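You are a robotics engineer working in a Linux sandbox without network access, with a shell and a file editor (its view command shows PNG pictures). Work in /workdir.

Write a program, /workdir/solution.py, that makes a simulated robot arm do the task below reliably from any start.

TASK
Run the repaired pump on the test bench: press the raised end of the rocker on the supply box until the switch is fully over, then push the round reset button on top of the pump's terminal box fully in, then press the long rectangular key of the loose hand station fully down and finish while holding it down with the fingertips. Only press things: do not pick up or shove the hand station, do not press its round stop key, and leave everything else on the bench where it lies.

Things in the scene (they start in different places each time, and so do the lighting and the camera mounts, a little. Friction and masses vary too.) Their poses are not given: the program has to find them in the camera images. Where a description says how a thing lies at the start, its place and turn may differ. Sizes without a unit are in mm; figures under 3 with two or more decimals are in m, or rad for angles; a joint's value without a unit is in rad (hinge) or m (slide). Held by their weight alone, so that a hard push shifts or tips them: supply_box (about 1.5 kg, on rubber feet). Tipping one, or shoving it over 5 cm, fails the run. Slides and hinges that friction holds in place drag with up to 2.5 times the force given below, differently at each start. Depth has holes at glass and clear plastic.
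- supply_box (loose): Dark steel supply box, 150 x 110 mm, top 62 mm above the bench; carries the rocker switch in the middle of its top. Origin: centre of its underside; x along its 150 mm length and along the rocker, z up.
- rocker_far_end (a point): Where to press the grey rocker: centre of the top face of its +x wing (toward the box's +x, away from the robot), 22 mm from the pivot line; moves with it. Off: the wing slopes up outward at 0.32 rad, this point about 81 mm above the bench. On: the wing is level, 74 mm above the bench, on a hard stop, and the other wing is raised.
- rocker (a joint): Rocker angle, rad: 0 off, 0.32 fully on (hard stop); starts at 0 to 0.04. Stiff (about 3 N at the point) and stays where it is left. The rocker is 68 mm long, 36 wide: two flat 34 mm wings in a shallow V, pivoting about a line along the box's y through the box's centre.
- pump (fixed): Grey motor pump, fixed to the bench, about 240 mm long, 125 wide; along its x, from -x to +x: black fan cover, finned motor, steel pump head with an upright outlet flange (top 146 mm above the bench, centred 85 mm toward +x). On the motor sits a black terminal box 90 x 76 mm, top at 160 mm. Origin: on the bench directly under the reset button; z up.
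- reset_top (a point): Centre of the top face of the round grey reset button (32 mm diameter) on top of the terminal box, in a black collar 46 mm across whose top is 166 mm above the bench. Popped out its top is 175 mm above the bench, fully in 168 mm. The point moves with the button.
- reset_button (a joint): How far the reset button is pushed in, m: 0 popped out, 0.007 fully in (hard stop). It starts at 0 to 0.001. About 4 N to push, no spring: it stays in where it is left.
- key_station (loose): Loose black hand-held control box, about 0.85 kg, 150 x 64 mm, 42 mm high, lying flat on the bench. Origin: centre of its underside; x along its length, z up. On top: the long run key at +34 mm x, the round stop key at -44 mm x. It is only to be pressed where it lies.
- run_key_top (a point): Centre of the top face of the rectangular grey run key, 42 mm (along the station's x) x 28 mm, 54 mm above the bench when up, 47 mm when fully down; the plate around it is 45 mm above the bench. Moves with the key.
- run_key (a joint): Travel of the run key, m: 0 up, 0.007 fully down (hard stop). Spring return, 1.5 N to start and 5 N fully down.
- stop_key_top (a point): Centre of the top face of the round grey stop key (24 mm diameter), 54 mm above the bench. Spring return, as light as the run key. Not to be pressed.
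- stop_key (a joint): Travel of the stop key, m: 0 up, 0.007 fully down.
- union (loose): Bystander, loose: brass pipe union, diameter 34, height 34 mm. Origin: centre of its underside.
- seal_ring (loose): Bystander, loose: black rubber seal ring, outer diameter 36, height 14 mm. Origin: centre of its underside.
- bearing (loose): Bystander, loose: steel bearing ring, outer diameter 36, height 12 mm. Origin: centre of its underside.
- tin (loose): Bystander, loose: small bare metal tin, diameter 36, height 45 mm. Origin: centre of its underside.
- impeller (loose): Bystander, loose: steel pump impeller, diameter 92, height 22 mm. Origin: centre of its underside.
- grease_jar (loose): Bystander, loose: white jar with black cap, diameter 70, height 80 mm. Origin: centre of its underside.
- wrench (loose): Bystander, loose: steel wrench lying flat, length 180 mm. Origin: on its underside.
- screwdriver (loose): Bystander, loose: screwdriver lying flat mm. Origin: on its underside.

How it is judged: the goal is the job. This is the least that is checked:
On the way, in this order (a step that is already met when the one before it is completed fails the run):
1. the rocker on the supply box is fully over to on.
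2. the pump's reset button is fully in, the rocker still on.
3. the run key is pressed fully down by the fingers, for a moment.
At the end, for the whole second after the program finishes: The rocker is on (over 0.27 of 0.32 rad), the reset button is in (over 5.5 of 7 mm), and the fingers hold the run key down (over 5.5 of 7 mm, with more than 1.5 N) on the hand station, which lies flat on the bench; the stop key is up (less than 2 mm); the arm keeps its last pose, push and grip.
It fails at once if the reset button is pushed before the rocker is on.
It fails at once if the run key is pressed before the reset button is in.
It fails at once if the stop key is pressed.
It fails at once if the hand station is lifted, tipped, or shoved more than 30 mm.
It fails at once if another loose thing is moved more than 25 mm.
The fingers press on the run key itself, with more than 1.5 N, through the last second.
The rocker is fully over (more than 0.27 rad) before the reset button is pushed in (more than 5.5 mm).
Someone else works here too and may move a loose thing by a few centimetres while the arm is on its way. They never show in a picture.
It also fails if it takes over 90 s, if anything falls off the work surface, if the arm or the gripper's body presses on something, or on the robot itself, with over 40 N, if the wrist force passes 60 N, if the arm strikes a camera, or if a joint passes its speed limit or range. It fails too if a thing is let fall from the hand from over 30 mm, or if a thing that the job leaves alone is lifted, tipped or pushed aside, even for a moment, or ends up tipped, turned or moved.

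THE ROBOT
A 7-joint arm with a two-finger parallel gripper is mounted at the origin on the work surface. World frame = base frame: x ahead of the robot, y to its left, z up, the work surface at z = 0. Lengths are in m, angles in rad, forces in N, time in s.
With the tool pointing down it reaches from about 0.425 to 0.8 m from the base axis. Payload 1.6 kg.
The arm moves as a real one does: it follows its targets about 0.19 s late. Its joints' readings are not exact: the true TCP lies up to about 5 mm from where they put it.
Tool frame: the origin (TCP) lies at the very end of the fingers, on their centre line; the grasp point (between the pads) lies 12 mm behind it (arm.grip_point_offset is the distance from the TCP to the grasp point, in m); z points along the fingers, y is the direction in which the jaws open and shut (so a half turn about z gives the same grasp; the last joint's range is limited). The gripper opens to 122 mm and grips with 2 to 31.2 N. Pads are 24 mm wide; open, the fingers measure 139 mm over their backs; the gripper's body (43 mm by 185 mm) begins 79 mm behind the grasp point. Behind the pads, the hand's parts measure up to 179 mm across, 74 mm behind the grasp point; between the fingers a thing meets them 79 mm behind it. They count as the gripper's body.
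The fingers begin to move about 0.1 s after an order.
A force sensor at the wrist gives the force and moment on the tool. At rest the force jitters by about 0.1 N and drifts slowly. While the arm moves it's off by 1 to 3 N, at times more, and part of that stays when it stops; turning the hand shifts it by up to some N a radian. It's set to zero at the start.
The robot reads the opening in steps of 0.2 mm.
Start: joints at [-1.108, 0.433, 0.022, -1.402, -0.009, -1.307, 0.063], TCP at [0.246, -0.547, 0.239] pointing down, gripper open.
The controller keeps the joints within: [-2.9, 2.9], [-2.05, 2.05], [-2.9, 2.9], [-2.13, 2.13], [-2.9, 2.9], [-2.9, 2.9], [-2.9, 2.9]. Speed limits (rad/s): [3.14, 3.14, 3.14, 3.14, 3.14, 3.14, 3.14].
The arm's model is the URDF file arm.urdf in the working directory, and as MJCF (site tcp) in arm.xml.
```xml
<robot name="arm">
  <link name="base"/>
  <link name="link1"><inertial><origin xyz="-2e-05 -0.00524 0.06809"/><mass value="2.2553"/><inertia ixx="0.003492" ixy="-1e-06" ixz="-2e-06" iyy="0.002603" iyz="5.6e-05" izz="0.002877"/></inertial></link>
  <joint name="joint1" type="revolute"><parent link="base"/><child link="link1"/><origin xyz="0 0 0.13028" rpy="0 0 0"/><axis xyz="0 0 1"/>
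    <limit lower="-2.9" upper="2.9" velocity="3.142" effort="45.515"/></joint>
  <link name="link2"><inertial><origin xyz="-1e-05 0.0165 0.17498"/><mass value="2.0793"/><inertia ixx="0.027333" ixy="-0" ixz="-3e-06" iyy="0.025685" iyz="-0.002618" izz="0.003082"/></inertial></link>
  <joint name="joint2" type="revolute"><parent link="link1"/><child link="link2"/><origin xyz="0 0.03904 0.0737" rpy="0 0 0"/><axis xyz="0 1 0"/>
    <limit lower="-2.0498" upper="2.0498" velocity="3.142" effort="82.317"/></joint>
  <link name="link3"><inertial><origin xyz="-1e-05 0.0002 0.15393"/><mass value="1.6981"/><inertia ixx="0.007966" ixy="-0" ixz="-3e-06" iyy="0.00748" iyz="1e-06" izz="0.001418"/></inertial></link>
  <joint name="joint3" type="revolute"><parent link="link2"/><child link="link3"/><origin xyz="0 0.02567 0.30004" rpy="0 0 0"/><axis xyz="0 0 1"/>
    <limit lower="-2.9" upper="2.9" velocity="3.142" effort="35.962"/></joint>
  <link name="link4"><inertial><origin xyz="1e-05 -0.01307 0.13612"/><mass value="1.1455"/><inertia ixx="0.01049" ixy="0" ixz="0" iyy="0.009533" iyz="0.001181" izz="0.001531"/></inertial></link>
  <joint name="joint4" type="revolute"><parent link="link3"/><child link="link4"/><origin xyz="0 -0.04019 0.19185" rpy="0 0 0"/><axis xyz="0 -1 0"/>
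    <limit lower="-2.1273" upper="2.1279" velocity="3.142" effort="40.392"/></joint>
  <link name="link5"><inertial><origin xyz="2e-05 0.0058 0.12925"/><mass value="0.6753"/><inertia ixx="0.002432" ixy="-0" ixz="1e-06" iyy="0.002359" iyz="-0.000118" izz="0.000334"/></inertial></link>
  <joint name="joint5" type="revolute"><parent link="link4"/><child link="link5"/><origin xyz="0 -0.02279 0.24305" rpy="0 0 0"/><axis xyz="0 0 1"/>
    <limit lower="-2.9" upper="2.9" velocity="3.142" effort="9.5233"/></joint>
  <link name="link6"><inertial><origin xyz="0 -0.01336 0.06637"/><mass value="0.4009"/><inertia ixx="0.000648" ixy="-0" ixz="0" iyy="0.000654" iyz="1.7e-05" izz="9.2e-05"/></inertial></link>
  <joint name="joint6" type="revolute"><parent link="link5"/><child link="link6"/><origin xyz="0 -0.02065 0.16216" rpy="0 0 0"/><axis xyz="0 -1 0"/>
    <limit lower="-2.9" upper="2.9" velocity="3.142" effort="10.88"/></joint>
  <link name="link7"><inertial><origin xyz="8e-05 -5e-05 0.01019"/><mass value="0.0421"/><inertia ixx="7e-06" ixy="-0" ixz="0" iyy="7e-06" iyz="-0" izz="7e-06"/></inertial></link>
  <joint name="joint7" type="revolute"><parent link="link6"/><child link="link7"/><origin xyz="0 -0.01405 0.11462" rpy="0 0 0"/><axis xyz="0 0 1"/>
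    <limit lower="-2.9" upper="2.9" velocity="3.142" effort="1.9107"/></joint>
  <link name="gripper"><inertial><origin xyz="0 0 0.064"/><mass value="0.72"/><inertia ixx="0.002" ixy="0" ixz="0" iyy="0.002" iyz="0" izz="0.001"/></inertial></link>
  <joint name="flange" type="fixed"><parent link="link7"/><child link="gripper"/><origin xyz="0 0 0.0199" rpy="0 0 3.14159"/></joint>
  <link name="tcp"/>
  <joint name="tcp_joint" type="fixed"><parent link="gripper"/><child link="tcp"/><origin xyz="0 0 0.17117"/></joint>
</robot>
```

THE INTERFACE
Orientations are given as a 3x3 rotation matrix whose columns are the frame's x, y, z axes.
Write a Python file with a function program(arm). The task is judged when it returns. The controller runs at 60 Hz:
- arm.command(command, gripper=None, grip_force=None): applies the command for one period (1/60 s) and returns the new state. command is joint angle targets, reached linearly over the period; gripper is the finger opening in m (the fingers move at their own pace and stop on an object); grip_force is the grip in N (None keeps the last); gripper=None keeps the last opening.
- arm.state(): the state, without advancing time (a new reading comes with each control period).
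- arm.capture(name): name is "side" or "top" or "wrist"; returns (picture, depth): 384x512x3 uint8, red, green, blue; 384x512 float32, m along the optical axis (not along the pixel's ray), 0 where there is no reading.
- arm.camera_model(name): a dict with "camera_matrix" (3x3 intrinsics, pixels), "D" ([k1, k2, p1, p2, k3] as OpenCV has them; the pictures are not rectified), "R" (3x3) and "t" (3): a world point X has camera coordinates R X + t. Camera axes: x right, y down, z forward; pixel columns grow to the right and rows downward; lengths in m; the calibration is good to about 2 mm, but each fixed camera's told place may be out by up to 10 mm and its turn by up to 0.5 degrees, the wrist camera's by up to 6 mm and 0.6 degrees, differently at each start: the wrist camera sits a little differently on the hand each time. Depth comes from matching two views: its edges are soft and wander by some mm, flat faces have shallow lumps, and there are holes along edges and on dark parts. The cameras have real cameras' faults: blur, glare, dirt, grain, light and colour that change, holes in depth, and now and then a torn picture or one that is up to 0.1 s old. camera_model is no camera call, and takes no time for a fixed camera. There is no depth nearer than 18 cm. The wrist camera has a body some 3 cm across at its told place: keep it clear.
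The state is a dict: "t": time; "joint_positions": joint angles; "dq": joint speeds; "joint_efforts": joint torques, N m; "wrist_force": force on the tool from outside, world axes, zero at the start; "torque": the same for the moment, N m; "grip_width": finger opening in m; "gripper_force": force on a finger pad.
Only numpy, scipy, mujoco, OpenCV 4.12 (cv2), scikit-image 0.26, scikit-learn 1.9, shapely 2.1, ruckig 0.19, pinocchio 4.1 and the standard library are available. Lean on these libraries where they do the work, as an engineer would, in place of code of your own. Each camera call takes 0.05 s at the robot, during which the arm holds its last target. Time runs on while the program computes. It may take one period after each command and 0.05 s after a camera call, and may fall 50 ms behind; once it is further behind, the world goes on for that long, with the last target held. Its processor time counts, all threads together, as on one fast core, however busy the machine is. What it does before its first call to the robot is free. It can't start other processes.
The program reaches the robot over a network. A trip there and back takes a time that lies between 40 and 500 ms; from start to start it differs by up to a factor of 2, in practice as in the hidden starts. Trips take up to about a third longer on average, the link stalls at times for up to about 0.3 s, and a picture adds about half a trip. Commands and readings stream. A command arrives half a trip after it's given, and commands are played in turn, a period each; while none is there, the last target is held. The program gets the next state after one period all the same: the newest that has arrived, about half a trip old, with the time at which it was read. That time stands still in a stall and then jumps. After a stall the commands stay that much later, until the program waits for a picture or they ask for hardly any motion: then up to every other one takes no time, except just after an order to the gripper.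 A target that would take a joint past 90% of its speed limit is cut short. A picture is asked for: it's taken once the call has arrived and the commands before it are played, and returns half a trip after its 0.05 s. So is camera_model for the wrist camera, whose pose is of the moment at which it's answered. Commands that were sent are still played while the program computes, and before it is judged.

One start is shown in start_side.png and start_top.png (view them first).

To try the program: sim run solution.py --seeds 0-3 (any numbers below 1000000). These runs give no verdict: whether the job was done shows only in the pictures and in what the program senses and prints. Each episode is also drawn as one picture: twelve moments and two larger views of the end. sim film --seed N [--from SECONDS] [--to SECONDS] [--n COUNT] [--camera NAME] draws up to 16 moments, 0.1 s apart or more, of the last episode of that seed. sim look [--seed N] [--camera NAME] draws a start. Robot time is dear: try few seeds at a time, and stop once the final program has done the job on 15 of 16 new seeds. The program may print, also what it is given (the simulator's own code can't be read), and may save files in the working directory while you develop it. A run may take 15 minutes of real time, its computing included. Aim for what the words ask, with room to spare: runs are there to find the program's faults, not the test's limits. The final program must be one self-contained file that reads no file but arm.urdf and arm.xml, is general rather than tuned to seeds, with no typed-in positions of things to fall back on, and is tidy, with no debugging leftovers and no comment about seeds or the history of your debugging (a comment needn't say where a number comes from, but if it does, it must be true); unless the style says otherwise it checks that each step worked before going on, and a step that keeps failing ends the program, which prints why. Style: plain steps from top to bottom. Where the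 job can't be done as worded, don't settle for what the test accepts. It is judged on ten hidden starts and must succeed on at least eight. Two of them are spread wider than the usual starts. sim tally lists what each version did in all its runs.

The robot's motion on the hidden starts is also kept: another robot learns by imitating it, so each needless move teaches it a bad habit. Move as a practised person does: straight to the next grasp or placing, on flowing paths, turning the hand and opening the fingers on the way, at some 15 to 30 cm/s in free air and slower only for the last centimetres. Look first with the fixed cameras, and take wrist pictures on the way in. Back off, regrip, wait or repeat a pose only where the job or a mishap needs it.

View /workdir/start_side.png

View /workdir/start_top.png

```bash
cd /workdir; ls -la; cat arm.xml; sim --help; nproc
```

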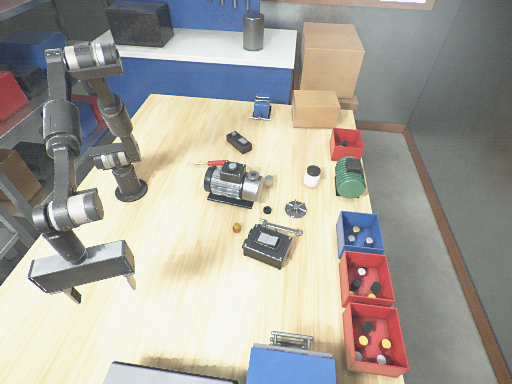

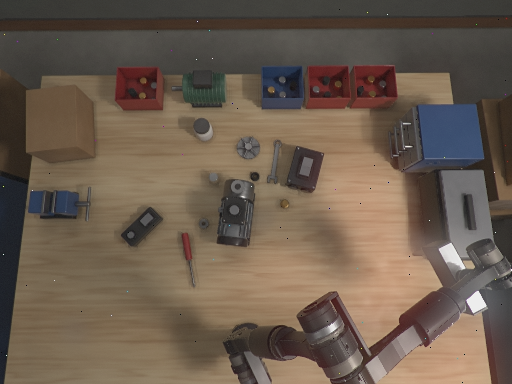

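```text
total 584
drwxr-xr-x  3 agent agent   4096 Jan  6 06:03 .
drwxr-xr-x 23 root  root    4096 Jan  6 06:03 ..
-rw-r--r--  1 agent agent   3451 Jan  1  1970 arm.urdf
-rw-r--r--  1 agent agent   2393 Jan  1  1970 arm.xml
drwxr-xr-x  2 agent agent   4096 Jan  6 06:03 pics
-rw-r--r--  1 agent agent 329842 Jan  1  1970 start_side.png
-rw-r--r--  1 agent agent 242731 Jan  1  1970 start_top.png
<mujoco model="arm">
  <compiler angle="radian" eulerseq="XYZ"/>
  <worldbody>
    <body name="link1" pos="0 0 0.13028" euler="0 0 0">
      <joint name="joint1" axis="0 0 1" range="-2.9 2.9" armature="0.234"/>
      <inertial pos="-2e-05 -0.00524 0.06809" mass="2.2553" fullinertia="0.003492 0.002603 0.002877 -1e-06 -2e-06 5.6e-05"/>
      <body name="link2" pos="0 0.03904 0.0737" euler="0 0 0">
        <joint name="joint2" axis="0 1 0" range="-2.0498 2.0498" armature="0.406"/>
        <inertial pos="-1e-05 0.0165 0.17498" mass="2.0793" fullinertia="0.027333 0.025685 0.003082 -0 -3e-06 -0.002618"/>
        <body name="link3" pos="0 0.02567 0.30004" euler="0 0 0">
          <joint name="joint3" axis="0 0 1" range="-2.9 2.9" armature="0.0949"/>
          <inertial pos="-1e-05 0.0002 0.15393" mass="1.6981" fullinertia="0.007966 0.00748 0.001418 -0 -3e-06 1e-06"/>
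          <body name="link4" pos="0 -0.04019 0.19185" euler="0 0 0">
            <joint name="joint4" axis="0 -1 0" range="-2.1273 2.1279" armature="0.101"/>
            <inertial pos="1e-05 -0.01307 0.13612" mass="1.1455" fullinertia="0.01049 0.009533 0.001531 0 0 0.001181"/>
            <body name="link5" pos="0 -0.02279 0.24305" euler="0 0 0">
              <joint name="joint5" axis="0 0 1" range="-2.9 2.9" armature="0.0191"/>
              <inertial pos="2e-05 0.0058 0.12925" mass="0.6753" fullinertia="0.002432 0.002359 0.000334 -0 1e-06 -0.000118"/>
              <body name="link6" pos="0 -0.02065 0.16216" euler="0 0 0">
                <joint name="joint6" axis="0 -1 0" range="-2.9 2.9" armature="0.0193"/>
                <inertial pos="0 -0.01336 0.06637" mass="0.4009" fullinertia="0.000648 0.000654 9.2e-05 -0 0 1.7e-05"/>
                <body name="link7" pos="0 -0.01405 0.11462" euler="0 0 0">
                  <joint name="joint7" axis="0 0 1" range="-2.9 2.9" armature="0.00217"/>
                  <inertial pos="8e-05 -5e-05 0.01019" mass="0.0421" fullinertia="7e-06 7e-06 7e-06 -0 0 -0"/>
                  <body name="gripper" pos="0 0 0.0199" euler="0 0 3.14159">
                    <inertial pos="0 0 0.064" mass="0.72" diaginertia="0.002 0.002 0.001"/>
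                    <site name="tcp" pos="0 0 0.17117"/>
                  </body>
                </body>
              </body>
            </body>
          </body>
        </body>
      </body>
    </body>
  </worldbody>
</mujoco>usage: sim [-h] {run,look,film,tally} ...

positional arguments:
  {run,look,film,tally}

options:
  -h, --help            show this help message and exit
4
```

```bash
cd /workdir; for c in run look film tally; do sim $c --help; done; ls pics; sim tally; which python python3; python3 -c "import matplotlib"
```

```text
usage: sim run [-h] [--seeds SEEDS] [--film] program

positional arguments:
  program

options:
  -h, --help     show this help message and exit
  --seeds SEEDS
  --film
usage: sim look [-h] [--seed SEED] [--camera CAMERA]

options:
  -h, --help       show this help message and exit
  --seed SEED
  --camera CAMERA
usage: sim film [-h] [--seed SEED] [--from START] [--to STOP] [--n N]
                [--camera CAMERA]

options:
  -h, --help       show this help message and exit
  --seed SEED
  --from START
  --to STOP
  --n N
  --camera CAMERA
usage: sim tally [-h] [program]

positional arguments:
  program

options:
  -h, --help  show this help message and exit
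no runs yet
/bin/python
/bin/python3
Traceback (most recent call last):
  File "<string>", line 1, in <module>
    import matplotlib
ModuleNotFoundError: No module named 'matplotlib'
```

```bash
cd /workdir; sim look --seed 0 --camera wrist; sim look --seed 1;  sim look --seed 2 --camera top; ls pics
```

```text
picture: /workdir/pics/look_1.png
picture: /workdir/pics/look_2.png
picture: /workdir/pics/look_3.png
look_1.png
look_2.png
look_3.png
```

View /workdir/pics/look_1.png

View /workdir/pics/look_2.png

View /workdir/pics/look_3.png

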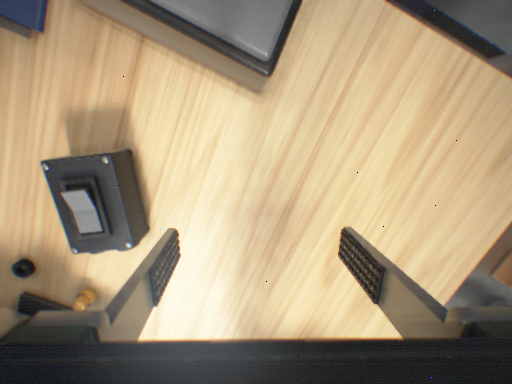

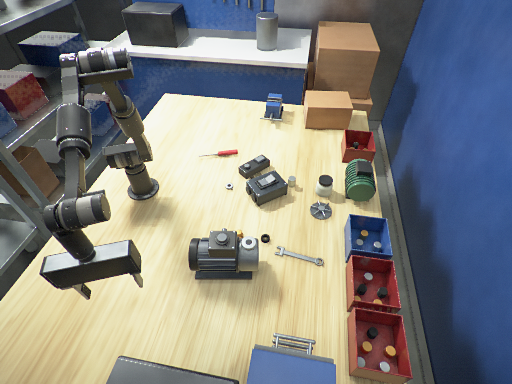

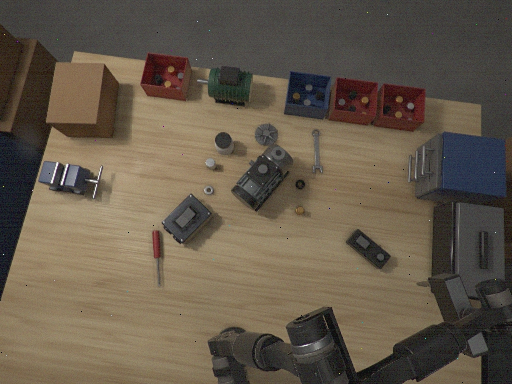

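```bash
cd /workdir; mkdir -p data; cat > probe.py <<'E'
import numpy as np, pickle, time, os
def program(arm):
    out={'s':arm.state()}
    for n in ['top','side','wrist','top']:
        t=arm.state()['t']
        im,d=arm.capture(n); m=arm.camera_model(n)
        out.setdefault(n,[]).append((im,d,m))
        print(n,t,arm.state()['t'])
    k=len(os.listdir('/workdir/data'))
    pickle.dump(out,open('/workdir/data/p%d_%d.pkl'%(k,os.getpid()),'wb'))
    if k==0: print(out['s'],[out[n][0][2] for n in ['top','side','wrist']])
E
sim run probe.py --seeds 0-5; ls data
```

```text
seed 0: ran (2.95 s)
  peaks (forces smoothed over 0.04 s; joint_speed as a share of its limit): {'wrist_N': 1.13, 'joint_speed': 0.01}
  printed:
    top 0.0 0.25
    side 0.25 0.5917
    wrist 0.5917 1.1917
    top 1.1917 1.5333
seed 1: ran (2.86 s)
  peaks (forces smoothed over 0.04 s; joint_speed as a share of its limit): {'wrist_N': 1.13, 'joint_speed': 0.01}
  printed:
    top 0.0 0.2333
    side 0.2333 0.5583
    wrist 0.5583 1.1083
    top 1.1083 1.4667
    {'t': 0.0, 'joint_positions': array([-1.10907624,  0.44240383,  0.02582509, -1.40281018, -0.00366015,
           -1.30387742,  0.06452544]), 'dq': array([-1.84771242e-06, -8.31381845e-03,  2.78670960e-03,  3.62709114e-03,
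            4.43961911e-03, -7.58578698e-03,  4.29067873e-03]), 'joint_efforts': array([ -0.18222653, -17.33942417,  -1.03586493,  10.2194156 ,
            -0.36131975,  -0.20382007,   0.02138536]), 'wrist_force': array([0., 0., 0.]), 'torque': array([ 0.00340837, -0.0077982 ,  0.00230718]), 'gripper_force': 0.0, 'grip_width': 0.121828} [{'camera_matrix': array([[330.53333333,   0.        , 255.5       ],
           [  0.        , 330.53333333, 191.5       ],
           [  0.        ,   0.        ,   1.        ]]), 'D': array([-0.,  0.,  0.,  0.,  0.]), 'R': array([[-0.11617176, -0.99322128, -0.00395059],
           [-0.96970103,  0.11427954, -0.21591688],
           [ 0.21490471, -0.02125255, -0.97640376]]), 't': array([0.03588734, 0.55275827, 1.14112614])}, {'camera_matrix': array([[293.384,   0.   , 256.524],
           [  0.   , 293.432, 185.292],
           [  0.   ,   0.   ,   1.   ]]), 'D': array([-3.283e-02,  3.659e-02, -2.300e-04,  3.000e-05, -1.260e-02]), 'R': array([[ 0.98476666,  0.17372829, -0.0072872 ],
           [ 0.11976008, -0.70804353, -0.69593957],
           [-0.12606404,  0.68446537, -0.71806338]]), 't': array([-0.51403201,  0.01267231,  1.32901829])}, {'camera_matrix': array([[214.368,   0.   , 242.316],
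           [  0.   , 229.888, 194.252],
           [  0.   ,   0.   ,   1.   ]]), 'D': array([0., 0., 0., 0., 0.]), 'R': array([[-0.91237488, -0.4093039 , -0.00651066],
           [-0.3936612 ,  0.87292221,  0.28816258],
           [-0.11226277,  0.26547529, -0.95755937]]), 't': array([0.01604627, 0.53803622, 0.56232762])}]
seed 2: ran (3.25 s)
  peaks (forces smoothed over 0.04 s; joint_speed as a share of its limit): {'wrist_N': 1.13, 'joint_speed': 0.01}
  printed:
    top 0.0 0.2917
    side 0.2917 0.725
    wrist 0.725 1.4083
    top 1.4083 1.8333
seed 3: ran (4.0 s)
  peaks (forces smoothed over 0.04 s; joint_speed as a share of its limit): {'wrist_N': 1.13, 'joint_speed': 0.01}
  printed:
    top 0.0 0.4167
    side 0.4167 0.975
    wrist 0.975 1.925
    top 1.925 2.5
seed 4: ran (3.56 s)
  peaks (forces smoothed over 0.04 s; joint_speed as a share of its limit): {'wrist_N': 1.13, 'joint_speed': 0.01}
  printed:
    top 0.0 0.3583
    side 0.3583 0.825
    wrist 0.825 1.625
    top 1.625 2.1167
seed 5: ran (4.08 s)
  peaks (forces smoothed over 0.04 s; joint_speed as a share of its limit): {'wrist_N': 1.13, 'joint_speed': 0.01}
  printed:
    top 0.0 0.475
    side 0.475 1.0833
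    wrist 1.0833 2.025
    top 2.025 2.6167
6 run
p0_1169.pkl
p1_1173.pkl
p2_1174.pkl
p3_1172.pkl
p4_2021.pkl
p5_2024.pkl
```

```bash
cd /workdir; cat > vis.py <<'E'
import numpy as np, pickle, glob, cv2
from scipy.spatial.transform import Rotation as Rot
def cloud(d,m):
    v,u=np.indices(d.shape)
    r=cv2.undistortPoints(np.stack([u,v],-1).reshape(-1,1,2).astype(np.float32),m['camera_matrix'],m['D']).reshape(*d.shape,2)
    P=np.dstack([r*d[...,None],d]); return (P-m['t'])@m['R']
def hm(z,ok,hi=0.2):
    c=cv2.applyColorMap(np.clip((z+0.02)/(hi)*255,0,255).astype(np.uint8),cv2.COLORMAP_TURBO); c[~ok]=0; return c
if __name__=='__main__':
  rows=[]
  for f in sorted(glob.glob('data/p*')):
    o=pickle.load(open(f,'rb'))
    r=[]
    for n in ['top','side']:
        im,d,m=o[n][0]; P=cloud(d,m)
        print(n,-m['R'].T@m['t'], m['camera_matrix'][0,0])
        s=np.s_[90:290,110:410] if n=='top' else np.s_[110:310,130:430]
        r+= [im[s][...,::-1],hm(P[...,2],d>0)[s]]
    rows.append(cv2.resize(np.hstack(r),None,fx=1.6,fy=1.6,interpolation=cv2.INTER_CUBIC))
    import mujoco
    M=mujoco.MjModel.from_xml_path('arm.xml');D=mujoco.MjData(M);D.qpos[:]=o['s']['joint_positions'];mujoco.mj_kinematics(M,D)
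    R=D.site_xmat[0].reshape(3,3);p=D.site_xpos[0];m=o['wrist'][0][2]
    print('wrist in tool',R.T@(-m['R'].T@m['t']-p),Rot.from_matrix(R.T@m['R'].T).as_euler('xyz',degrees=True),p, m['camera_matrix'][:2].ravel())
  print(R, R.T@m['R'].T)
  cv2.imwrite('pics/a.png',np.vstack(rows[:3]));cv2.imwrite('pics/b.png',np.vstack(rows[3:]))
  im,d,m=o['wrist'][0]
  cv2.imwrite('pics/c.png',cv2.resize(np.hstack([im[...,::-1],hm(cloud(d,m)[...,2],d>0,.12)]),None,fx=1.8,fy=1.8))
E
python vis.py; ls data/../data/run data/6 2>/dev/null
```

View /workdir/pics/a.png

View /workdir/pics/b.png

View /workdir/pics/c.png

```text
top [ 0.29494598 -0.00327305  1.23369146] 330.5333333333333
side [ 0.67222536 -0.81139255  0.95939267] 293.384
wrist in tool [ 0.07521341 -0.0109607  -0.1519115 ] [-1.62997447e+01  3.04863242e-02  8.99903902e+01] [ 0.2492841  -0.5467157   0.23213335] [214.368   0.    242.316   0.    229.888 194.252]
top [ 0.30053352 -0.02545896  1.25497973] 330.5333333333333
side [ 0.65563558 -0.80841157  0.96308946] 293.384
wrist in tool [ 0.07519577 -0.01096325 -0.151591  ] [-1.63330427e+01  2.71029587e-02  8.99914800e+01] [ 0.24928367 -0.54671448  0.23213687] [214.368   0.    242.316   0.    229.888 194.252]
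top [ 0.29627148 -0.03384465  1.23940658] 330.5333333333333
side [ 0.65833113 -0.7980183   0.96822253] 293.384
wrist in tool [ 0.07520603 -0.01096362 -0.1518346 ] [-1.63084549e+01  2.87137193e-02  8.99900021e+01] [ 0.24928827 -0.54671674  0.23213467] [214.368   0.    242.316   0.    229.888 194.252]
top [ 0.3247112 -0.0371108  1.2714727] 330.5333333333333
side [ 0.67296337 -0.79406957  0.95777235] 293.384
wrist in tool [ 0.07519793 -0.01096643 -0.15170794] [-1.63215961e+01  2.79541405e-02  8.99906210e+01] [ 0.24928582 -0.54671537  0.23213478] [214.368   0.    242.316   0.    229.888 194.252]
top [ 0.31245587 -0.03302929  1.25572838] 330.5333333333333
side [ 0.64857772 -0.80128771  0.95760923] 293.384
wrist in tool [ 0.07519438 -0.01096322 -0.15170037] [-1.63228887e+01  2.82410373e-02  8.99919946e+01] [ 0.24928637 -0.54671679  0.23213559] [214.368   0.    242.316   0.    229.888 194.252]
top [ 0.30086232 -0.02552589  1.26458812] 330.5333333333333
side [ 0.65997083 -0.81222981  0.97989922] 293.384
wrist in tool [ 0.07520368 -0.01094703 -0.15180241] [-1.63120131e+01  2.95411836e-02  8.99917178e+01] [ 0.24928403 -0.54671186  0.23213458] [214.368   0.    242.316   0.    229.888 194.252]
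[[ 0.40920043 -0.91243884  0.00321934]
 [-0.91241087 -0.40915249  0.01003239]
 [-0.00783674 -0.00704262 -0.99994449]] [[ 1.44552224e-04 -9.59746435e-01 -2.80867869e-01]
 [ 9.99999857e-01 -6.07945417e-06  5.35436604e-04]
 [-5.15590895e-04 -2.80867906e-01  9.59746297e-01]]
```

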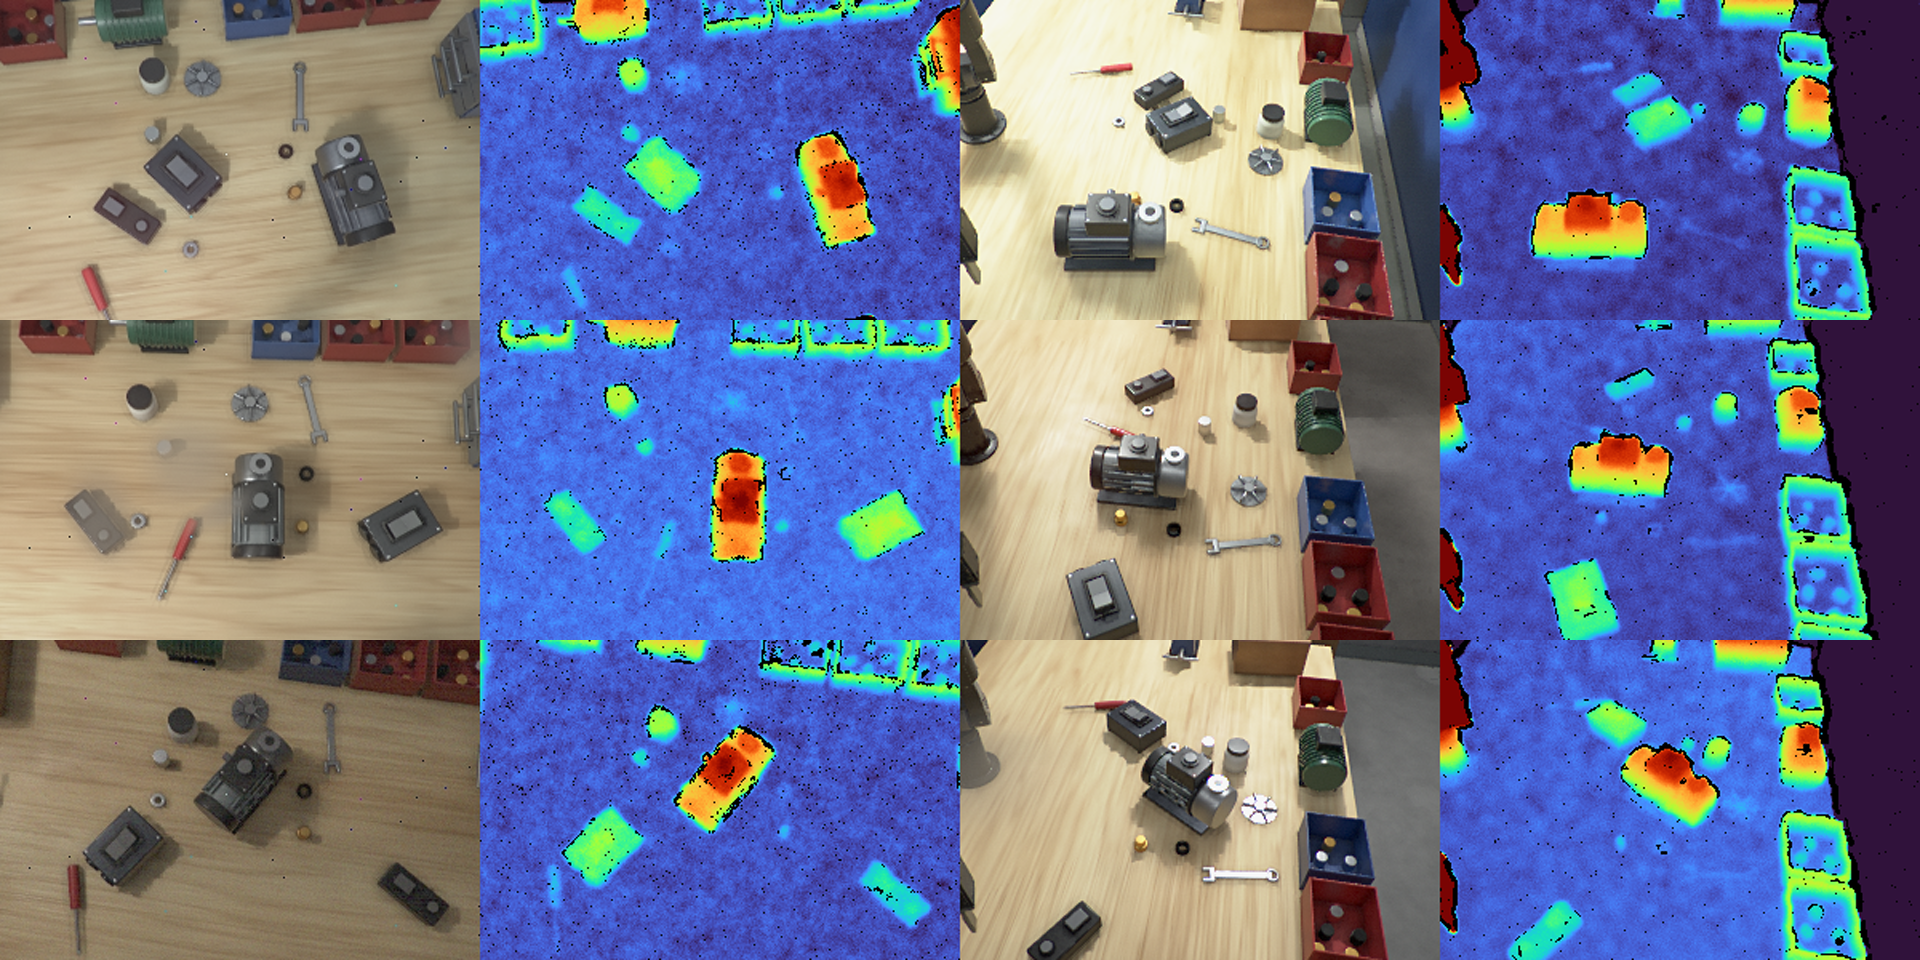

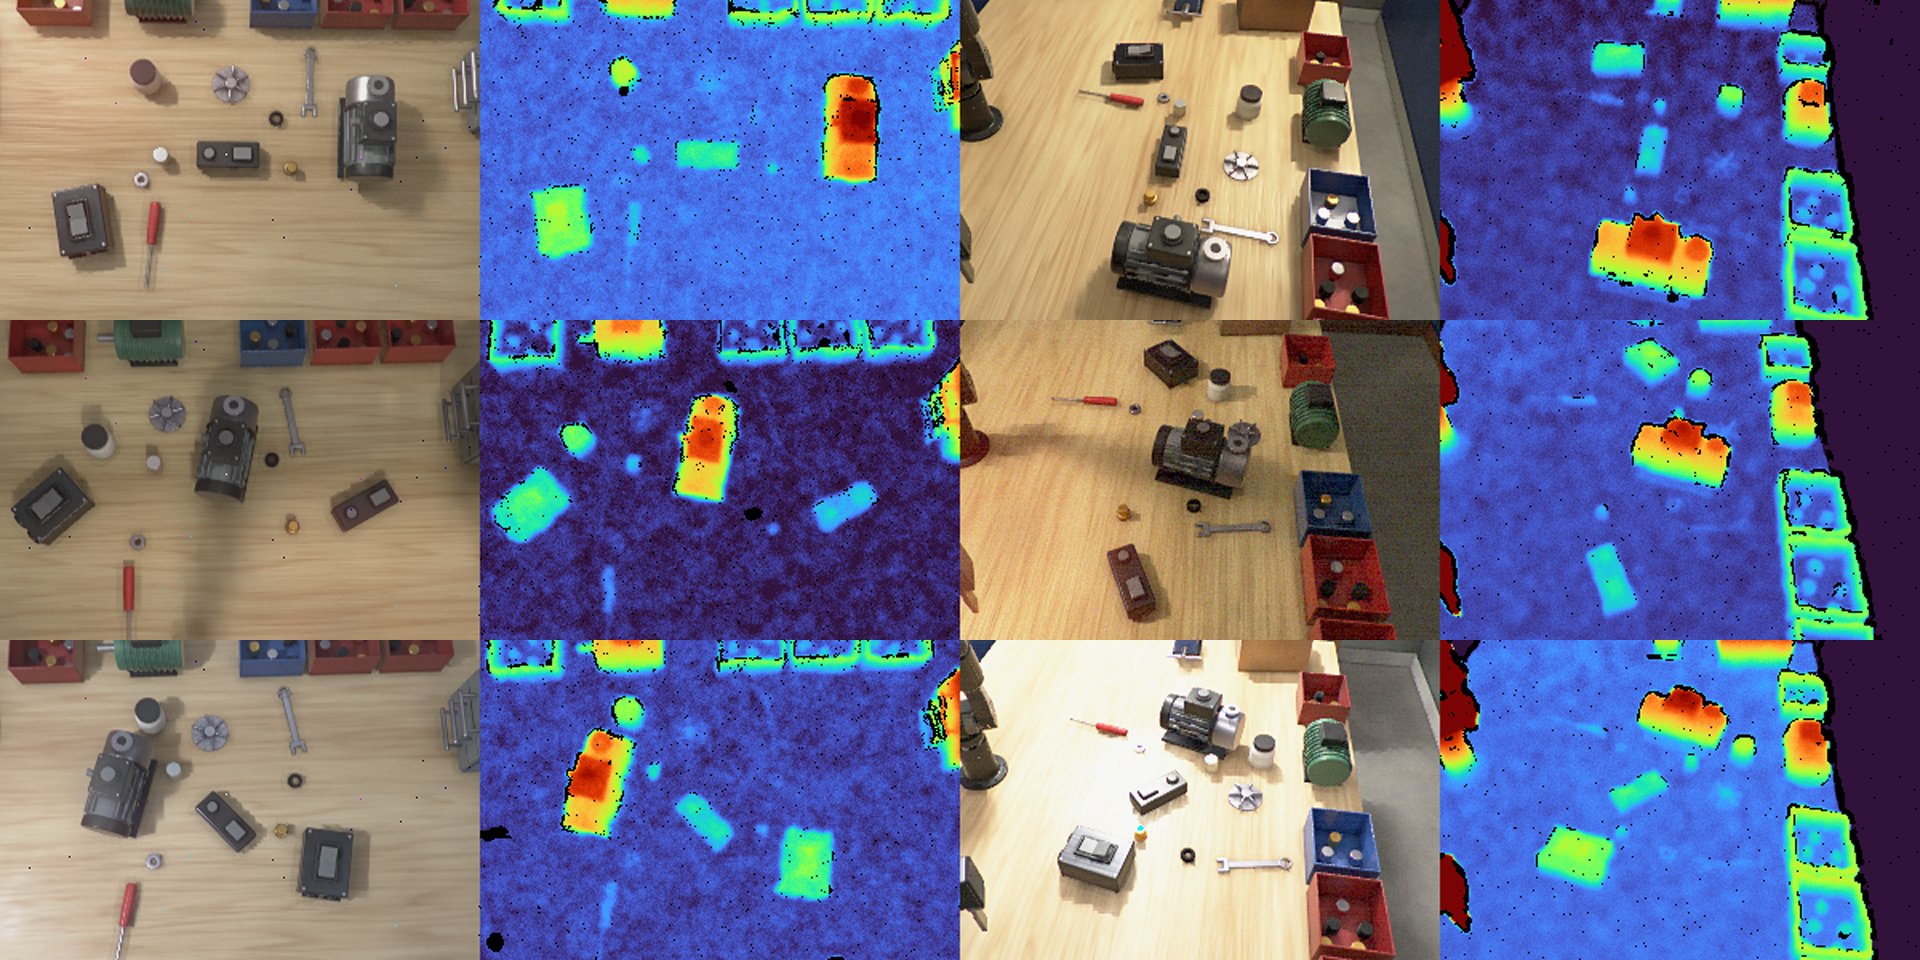

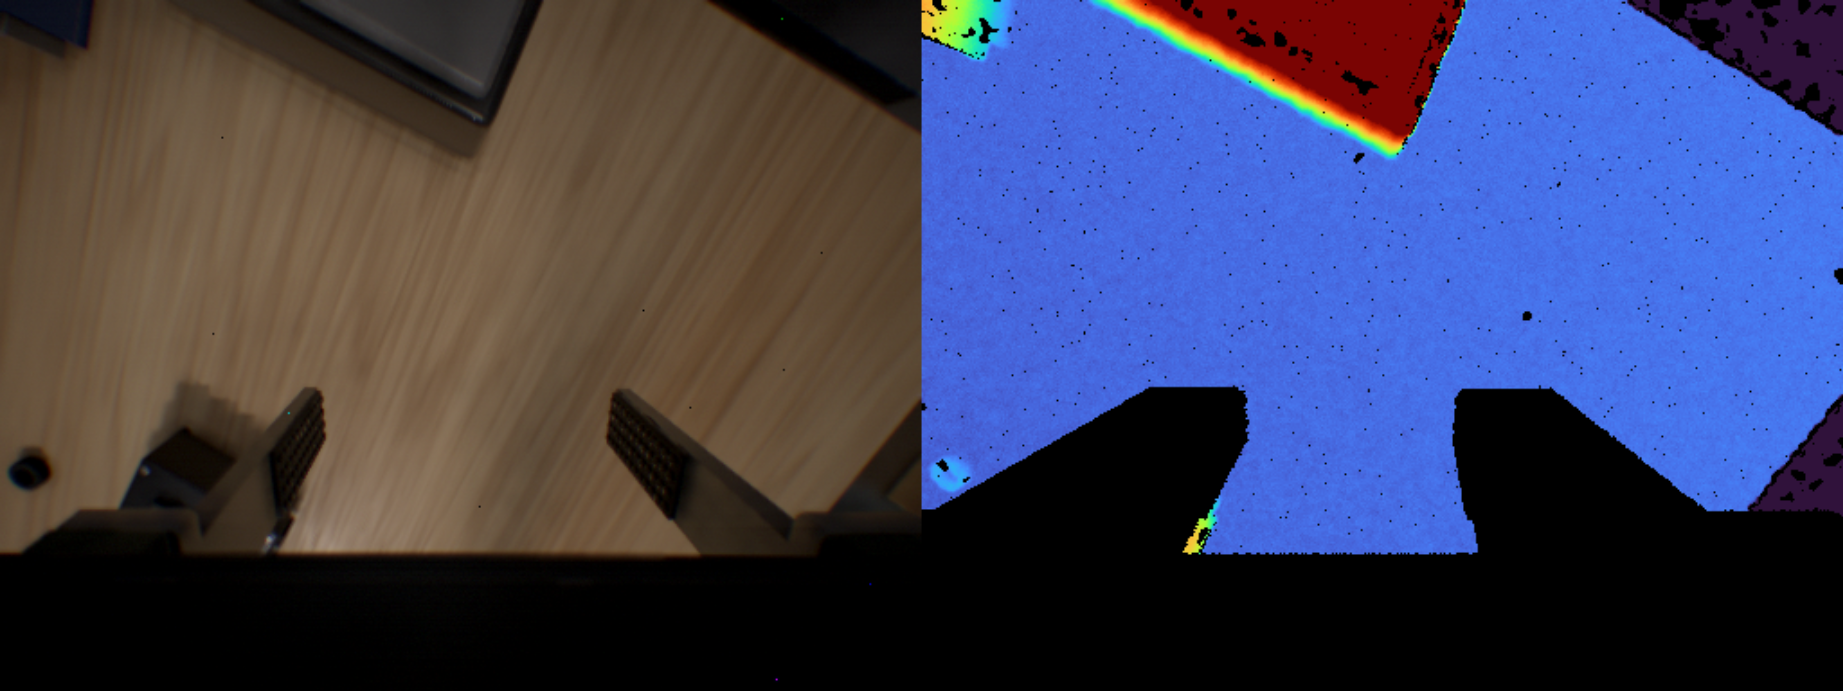

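```bash
cd /workdir; cat > v2.py <<'E'
from vis import *
fs=sorted(glob.glob('data/p*'))
o=pickle.load(open(fs[3],'rb'))
im,d,m=o['top'][0];P=cloud(d,m)
c=cv2.resize(hm(P[...,2],d>0,.4),None,fx=2,fy=2,interpolation=0)
for v in range(60,384,40):
  for u in range(20,512,45):
    if d[v,u]>0 and P[v,u,2]>0.05: cv2.putText(c,'%.2f,%.2f,%.2f'%tuple(P[v,u]),(2*u-40,2*v),0,.3,(255,255,255))
W=[]
for f in fs:
    o=pickle.load(open(f,'rb')); W.append(cv2.resize(o['wrist'][0][0][205:325,130:410,::-1],None,fx=1.6,fy=1.6,interpolation=cv2.INTER_CUBIC))
W=np.vstack([np.hstack(W[i:i+2]) for i in (0,2,4)]); W=np.vstack([W,np.zeros((768-len(W),W.shape[1],3),np.uint8)])
cv2.imwrite('pics/a.png',np.hstack([c,W]))
E
python v2.py
```

View /workdir/pics/a.png

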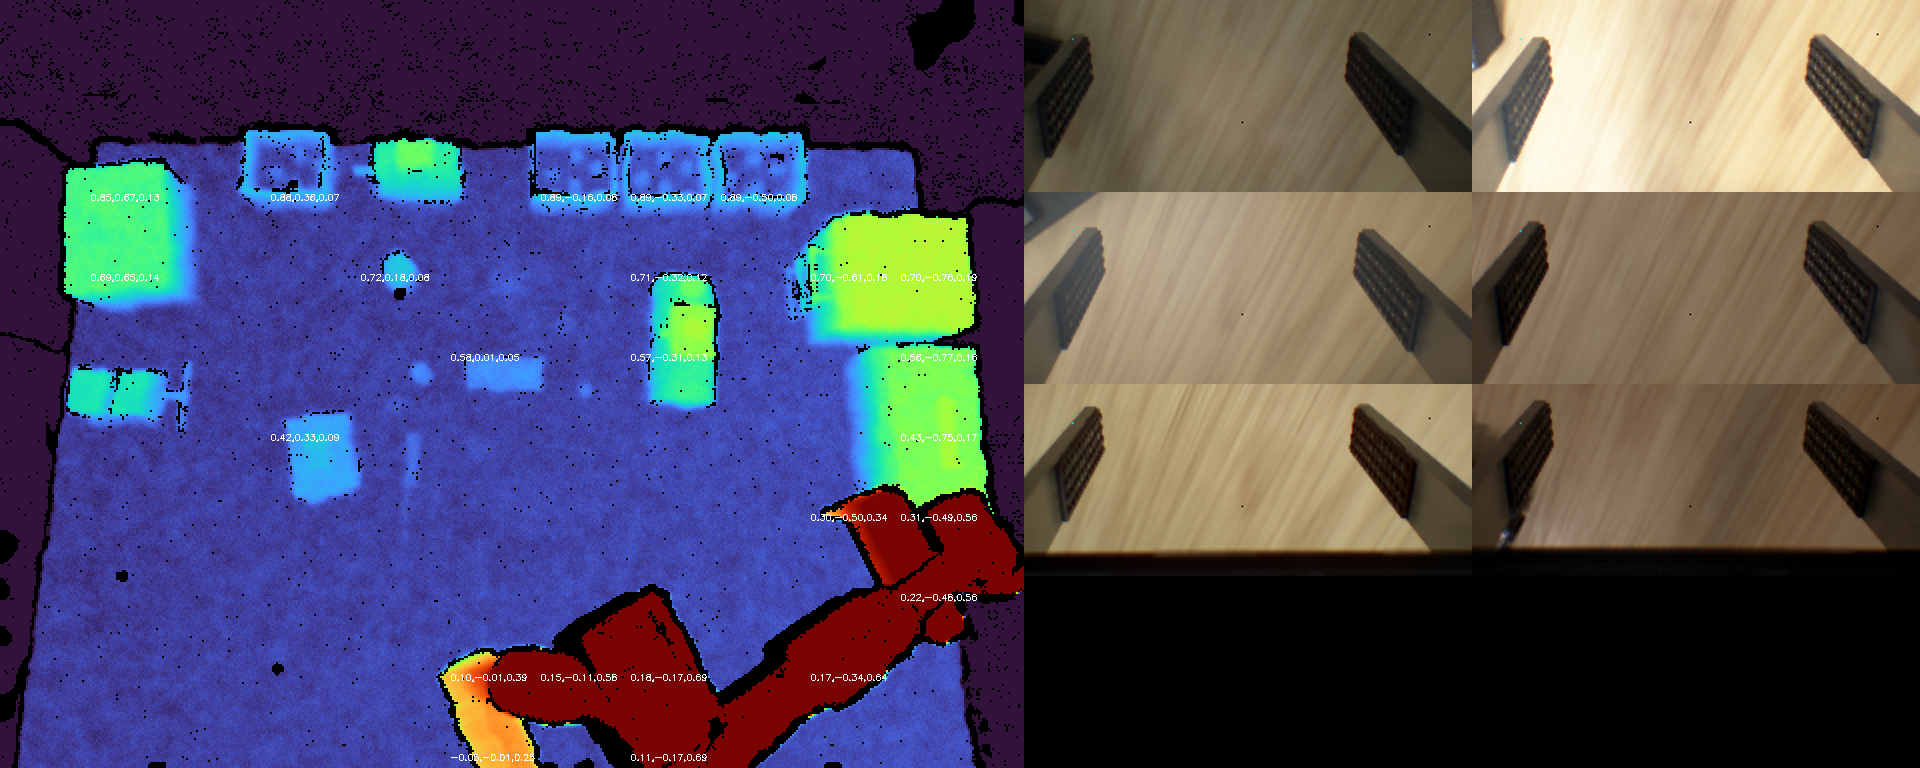

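```bash
cd /workdir; cat > percep.py <<'E'
from dataclasses import dataclass

import cv2
import mujoco
import numpy as np


def turn(yaw):
    c, s = np.cos(yaw), np.sin(yaw)
    return np.array([[c, -s], [s, c]])


def wrap(angle):
    return (angle + np.pi) % (2 * np.pi) - np.pi


def box_heights(x, y):
    z = np.where((abs(x) < 0.075) & (abs(y) < 0.055), 0.062, 0.0)
    z[(abs(x) < 0.042) & (abs(y) < 0.025)] = 0.068
    rocker = (abs(x) < 0.034) & (abs(y) < 0.018)
    return np.where(rocker, 0.074 + 0.33 * np.maximum(x, 0), z)


def pump_heights(x, y):
    barrel = 0.070 + np.sqrt(np.maximum(0.056**2 - y**2, 0))
    z = np.where((abs(x) < 0.120) & (abs(y) < 0.056), barrel, 0.0)
    z[np.hypot(x - 0.085, y) < 0.028] = 0.146
    z[(abs(x) < 0.045) & (abs(y) < 0.038)] = 0.160
    z[np.hypot(x, y) < 0.023] = 0.166
    z[np.hypot(x, y) < 0.016] = 0.175
    return z


def station_heights(x, y):
    z = np.where((abs(x) < 0.075) & (abs(y) < 0.032), 0.043, 0.0)
    z[(abs(x - 0.034) < 0.021) & (abs(y) < 0.014)] = 0.054
    z[np.hypot(x + 0.044, y) < 0.012] = 0.054
    return z


SH = dict(box=(box_heights, (0.075, 0.055)), pump=(pump_heights, (0.12, 0.056)), station=(station_heights, (0.075, 0.032)))


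def level_cloud(depth, K, D, R, t):
    v, u = np.nonzero(depth > 0)
    rays = cv2.undistortPoints(np.c_[u, v].astype(np.float32)[:, None], K, D)[:, 0]
    P = (np.c_[rays, np.ones(len(u))] * depth[v, u][:, None] - t) @ R
    S = P[::23]
    S = S[(S[:, 0] > 0.2) & (S[:, 0] < 0.88) & (abs(S[:, 1]) < 0.55) & (abs(S[:, 2]) < 0.04)]
    A = np.c_[S[:, :2], np.ones(len(S))]
    plane = np.array([0, 0, np.median(S[:, 2])])
    for band in (0.015, 0.008, 0.005):
        on = abs(S[:, 2] - A @ plane) < band
        plane = np.linalg.lstsq(A[on], S[on, 2], rcond=None)[0]
    P[:, 2] -= P[:, :2] @ plane[:2] + plane[2]
    return P, plane


def raster(P, centre, half, cell):
    n = 2 * np.round(np.array(half) / cell).astype(int) + 1
    ij = np.round((P[:, :2] - centre) / cell).astype(int) + n // 2
    ok = ((ij >= 0) & (ij < n)).all(1) & (P[:, 2] < 0.22) & (P[:, 2] > -0.03)
    k = ij[ok, 0] * n[1] + ij[ok, 1]
    count = np.bincount(k, minlength=n.prod())
    z = np.bincount(k, P[ok, 2], n.prod()) / np.maximum(count, 1)
    return z.reshape(n).astype(np.float32), (count > 0).reshape(n).astype(np.float32)


def match(z, seen, name, cell, yaws, floor=0, rim=0.015):
    f, half = SH[name]
    n = int((np.hypot(*half) + rim) / cell)
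    gx, gy = np.mgrid[-n:n + 1, -n:n + 1] * cell
    z = np.maximum(z, floor)
    out = []
    for yaw in yaws:
        x, y = np.cos(yaw) * gx + np.sin(yaw) * gy, np.cos(yaw) * gy - np.sin(yaw) * gx
        w = ((abs(x) < half[0] + rim) & (abs(y) < half[1] + rim)).astype(np.float32)
        T = cv2.GaussianBlur(np.maximum(f(x, y), floor).astype(np.float32), (0, 0), 1.0)
        c = lambda a, b: cv2.filter2D(a, -1, b, borderType=cv2.BORDER_CONSTANT)
        N = c(seen, w)
        e = (c(seen * z * z, w) - 2 * c(seen * z, w * T) + c(seen, w * T * T)) / np.maximum(N, 1)
        e[N < 0.5 * w.sum()] = 1
        i = np.unravel_index(e.argmin(), e.shape)
        out.append((np.sqrt(e[i]), yaw, (np.array(i) - np.array(e.shape) // 2) * cell))
    return sorted(out, key=lambda r: r[0])
E
cat > v3.py <<'E'
from vis import *
from percep import *
import time
cv2.setNumThreads(1)
rows=[];avg={k:[] for k in SH}
for f in sorted(glob.glob('data/p*')):
  o=pickle.load(open(f,'rb'))
  for cam in ['top','side']:
    im,d,m=o[cam][0]
    t0=time.time()
    P,pl=level_cloud(d,m['camera_matrix'],m['D'],m['R'],m['t'])
    c=np.array([.56,0]);z,seen=raster(P,c,(.33,.55),.006)
    s=''
    for k in SH:
        r=match(z,seen,k,.006,np.radians(np.arange(0,360,10)))
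        e,yaw,p=r[0];p=p+c
        far=[q[0] for q in r if np.linalg.norm(q[2]+c-p)>.05]
        s+=' %s %.1f (%s) %s %d |'%(k,e*1e3,'%.1f'%(far[0]*1e3) if far else '-',p.round(3),np.degrees(wrap(yaw)))
        if cam=='top':
            Q=P.copy();Q[:,:2]=(P[:,:2]-p)@turn(yaw);avg[k].append(Q)
    print(cam,s,'%.2f'%(time.time()-t0))
E
python v3.py
```

```text
top  box 9.9 (-) [0.548 0.09 ] -140 | pump 14.7 (-) [ 0.464 -0.288] 9 | station 6.3 (22.2) [0.464 0.228] 49 | 3.24
side  box 10.9 (-) [0.548 0.078] 40 | pump 14.0 (56.4) [ 0.458 -0.3  ] 9 | station 7.8 (-) [0.47  0.216] 49 | 3.07
top  box 8.7 (-) [ 0.464 -0.408] -59 | pump 12.9 (69.1) [ 0.5   -0.084] 0 | station 5.8 (22.5) [0.464 0.3  ] 40 | 3.02
side  box 8.6 (21.9) [ 0.464 -0.408] -59 | pump 19.0 (52.4) [ 0.488 -0.078] 0 | station 6.6 (16.5) [0.452 0.3  ] 40 | 3.01
top  box 9.5 (-) [0.422 0.24 ] -39 | pump 13.2 (-) [ 0.614 -0.012] -29 | station 6.5 (22.3) [ 0.41  -0.432] 59 | 2.98
side  box 11.1 (-) [0.428 0.24 ] 140 | pump 19.9 (58.1) [ 0.614 -0.006] -29 | station 6.9 (21.3) [ 0.416 -0.42 ] 59 | 2.85
top  box 10.1 (-) [0.392 0.318] 9 | pump 13.3 (73.9) [ 0.614 -0.348] 0 | station 6.2 (22.9) [ 0.56  -0.018] -90 | 2.01
side  box 12.2 (-) [0.398 0.33 ] 9 | pump 18.8 (58.2) [ 0.614 -0.33 ] 0 | station 5.3 (23.2) [ 0.56  -0.006] -90 | 2.18
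top  box 11.8 (-) [0.536 0.396] -49 | pump 15.3 (71.1) [ 0.656 -0.018] -9 | station 7.0 (21.7) [ 0.512 -0.342] -59 | 3.05
side  box 11.6 (-) [0.53  0.396] -49 | pump 21.3 (56.0) [ 0.644 -0.018] -9 | station 6.1 (18.0) [ 0.512 -0.342] -59 | 3.01
top  box 9.9 (-) [ 0.398 -0.246] -9 | pump 18.0 (-) [0.608 0.234] -19 | station 5.1 (22.9) [ 0.518 -0.012] -140 | 2.86
side  box 10.7 (-) [ 0.398 -0.246] -9 | pump 26.3 (58.4) [0.596 0.234] -19 | station 6.9 (14.8) [ 0.506 -0.012] -140 | 2.98
```

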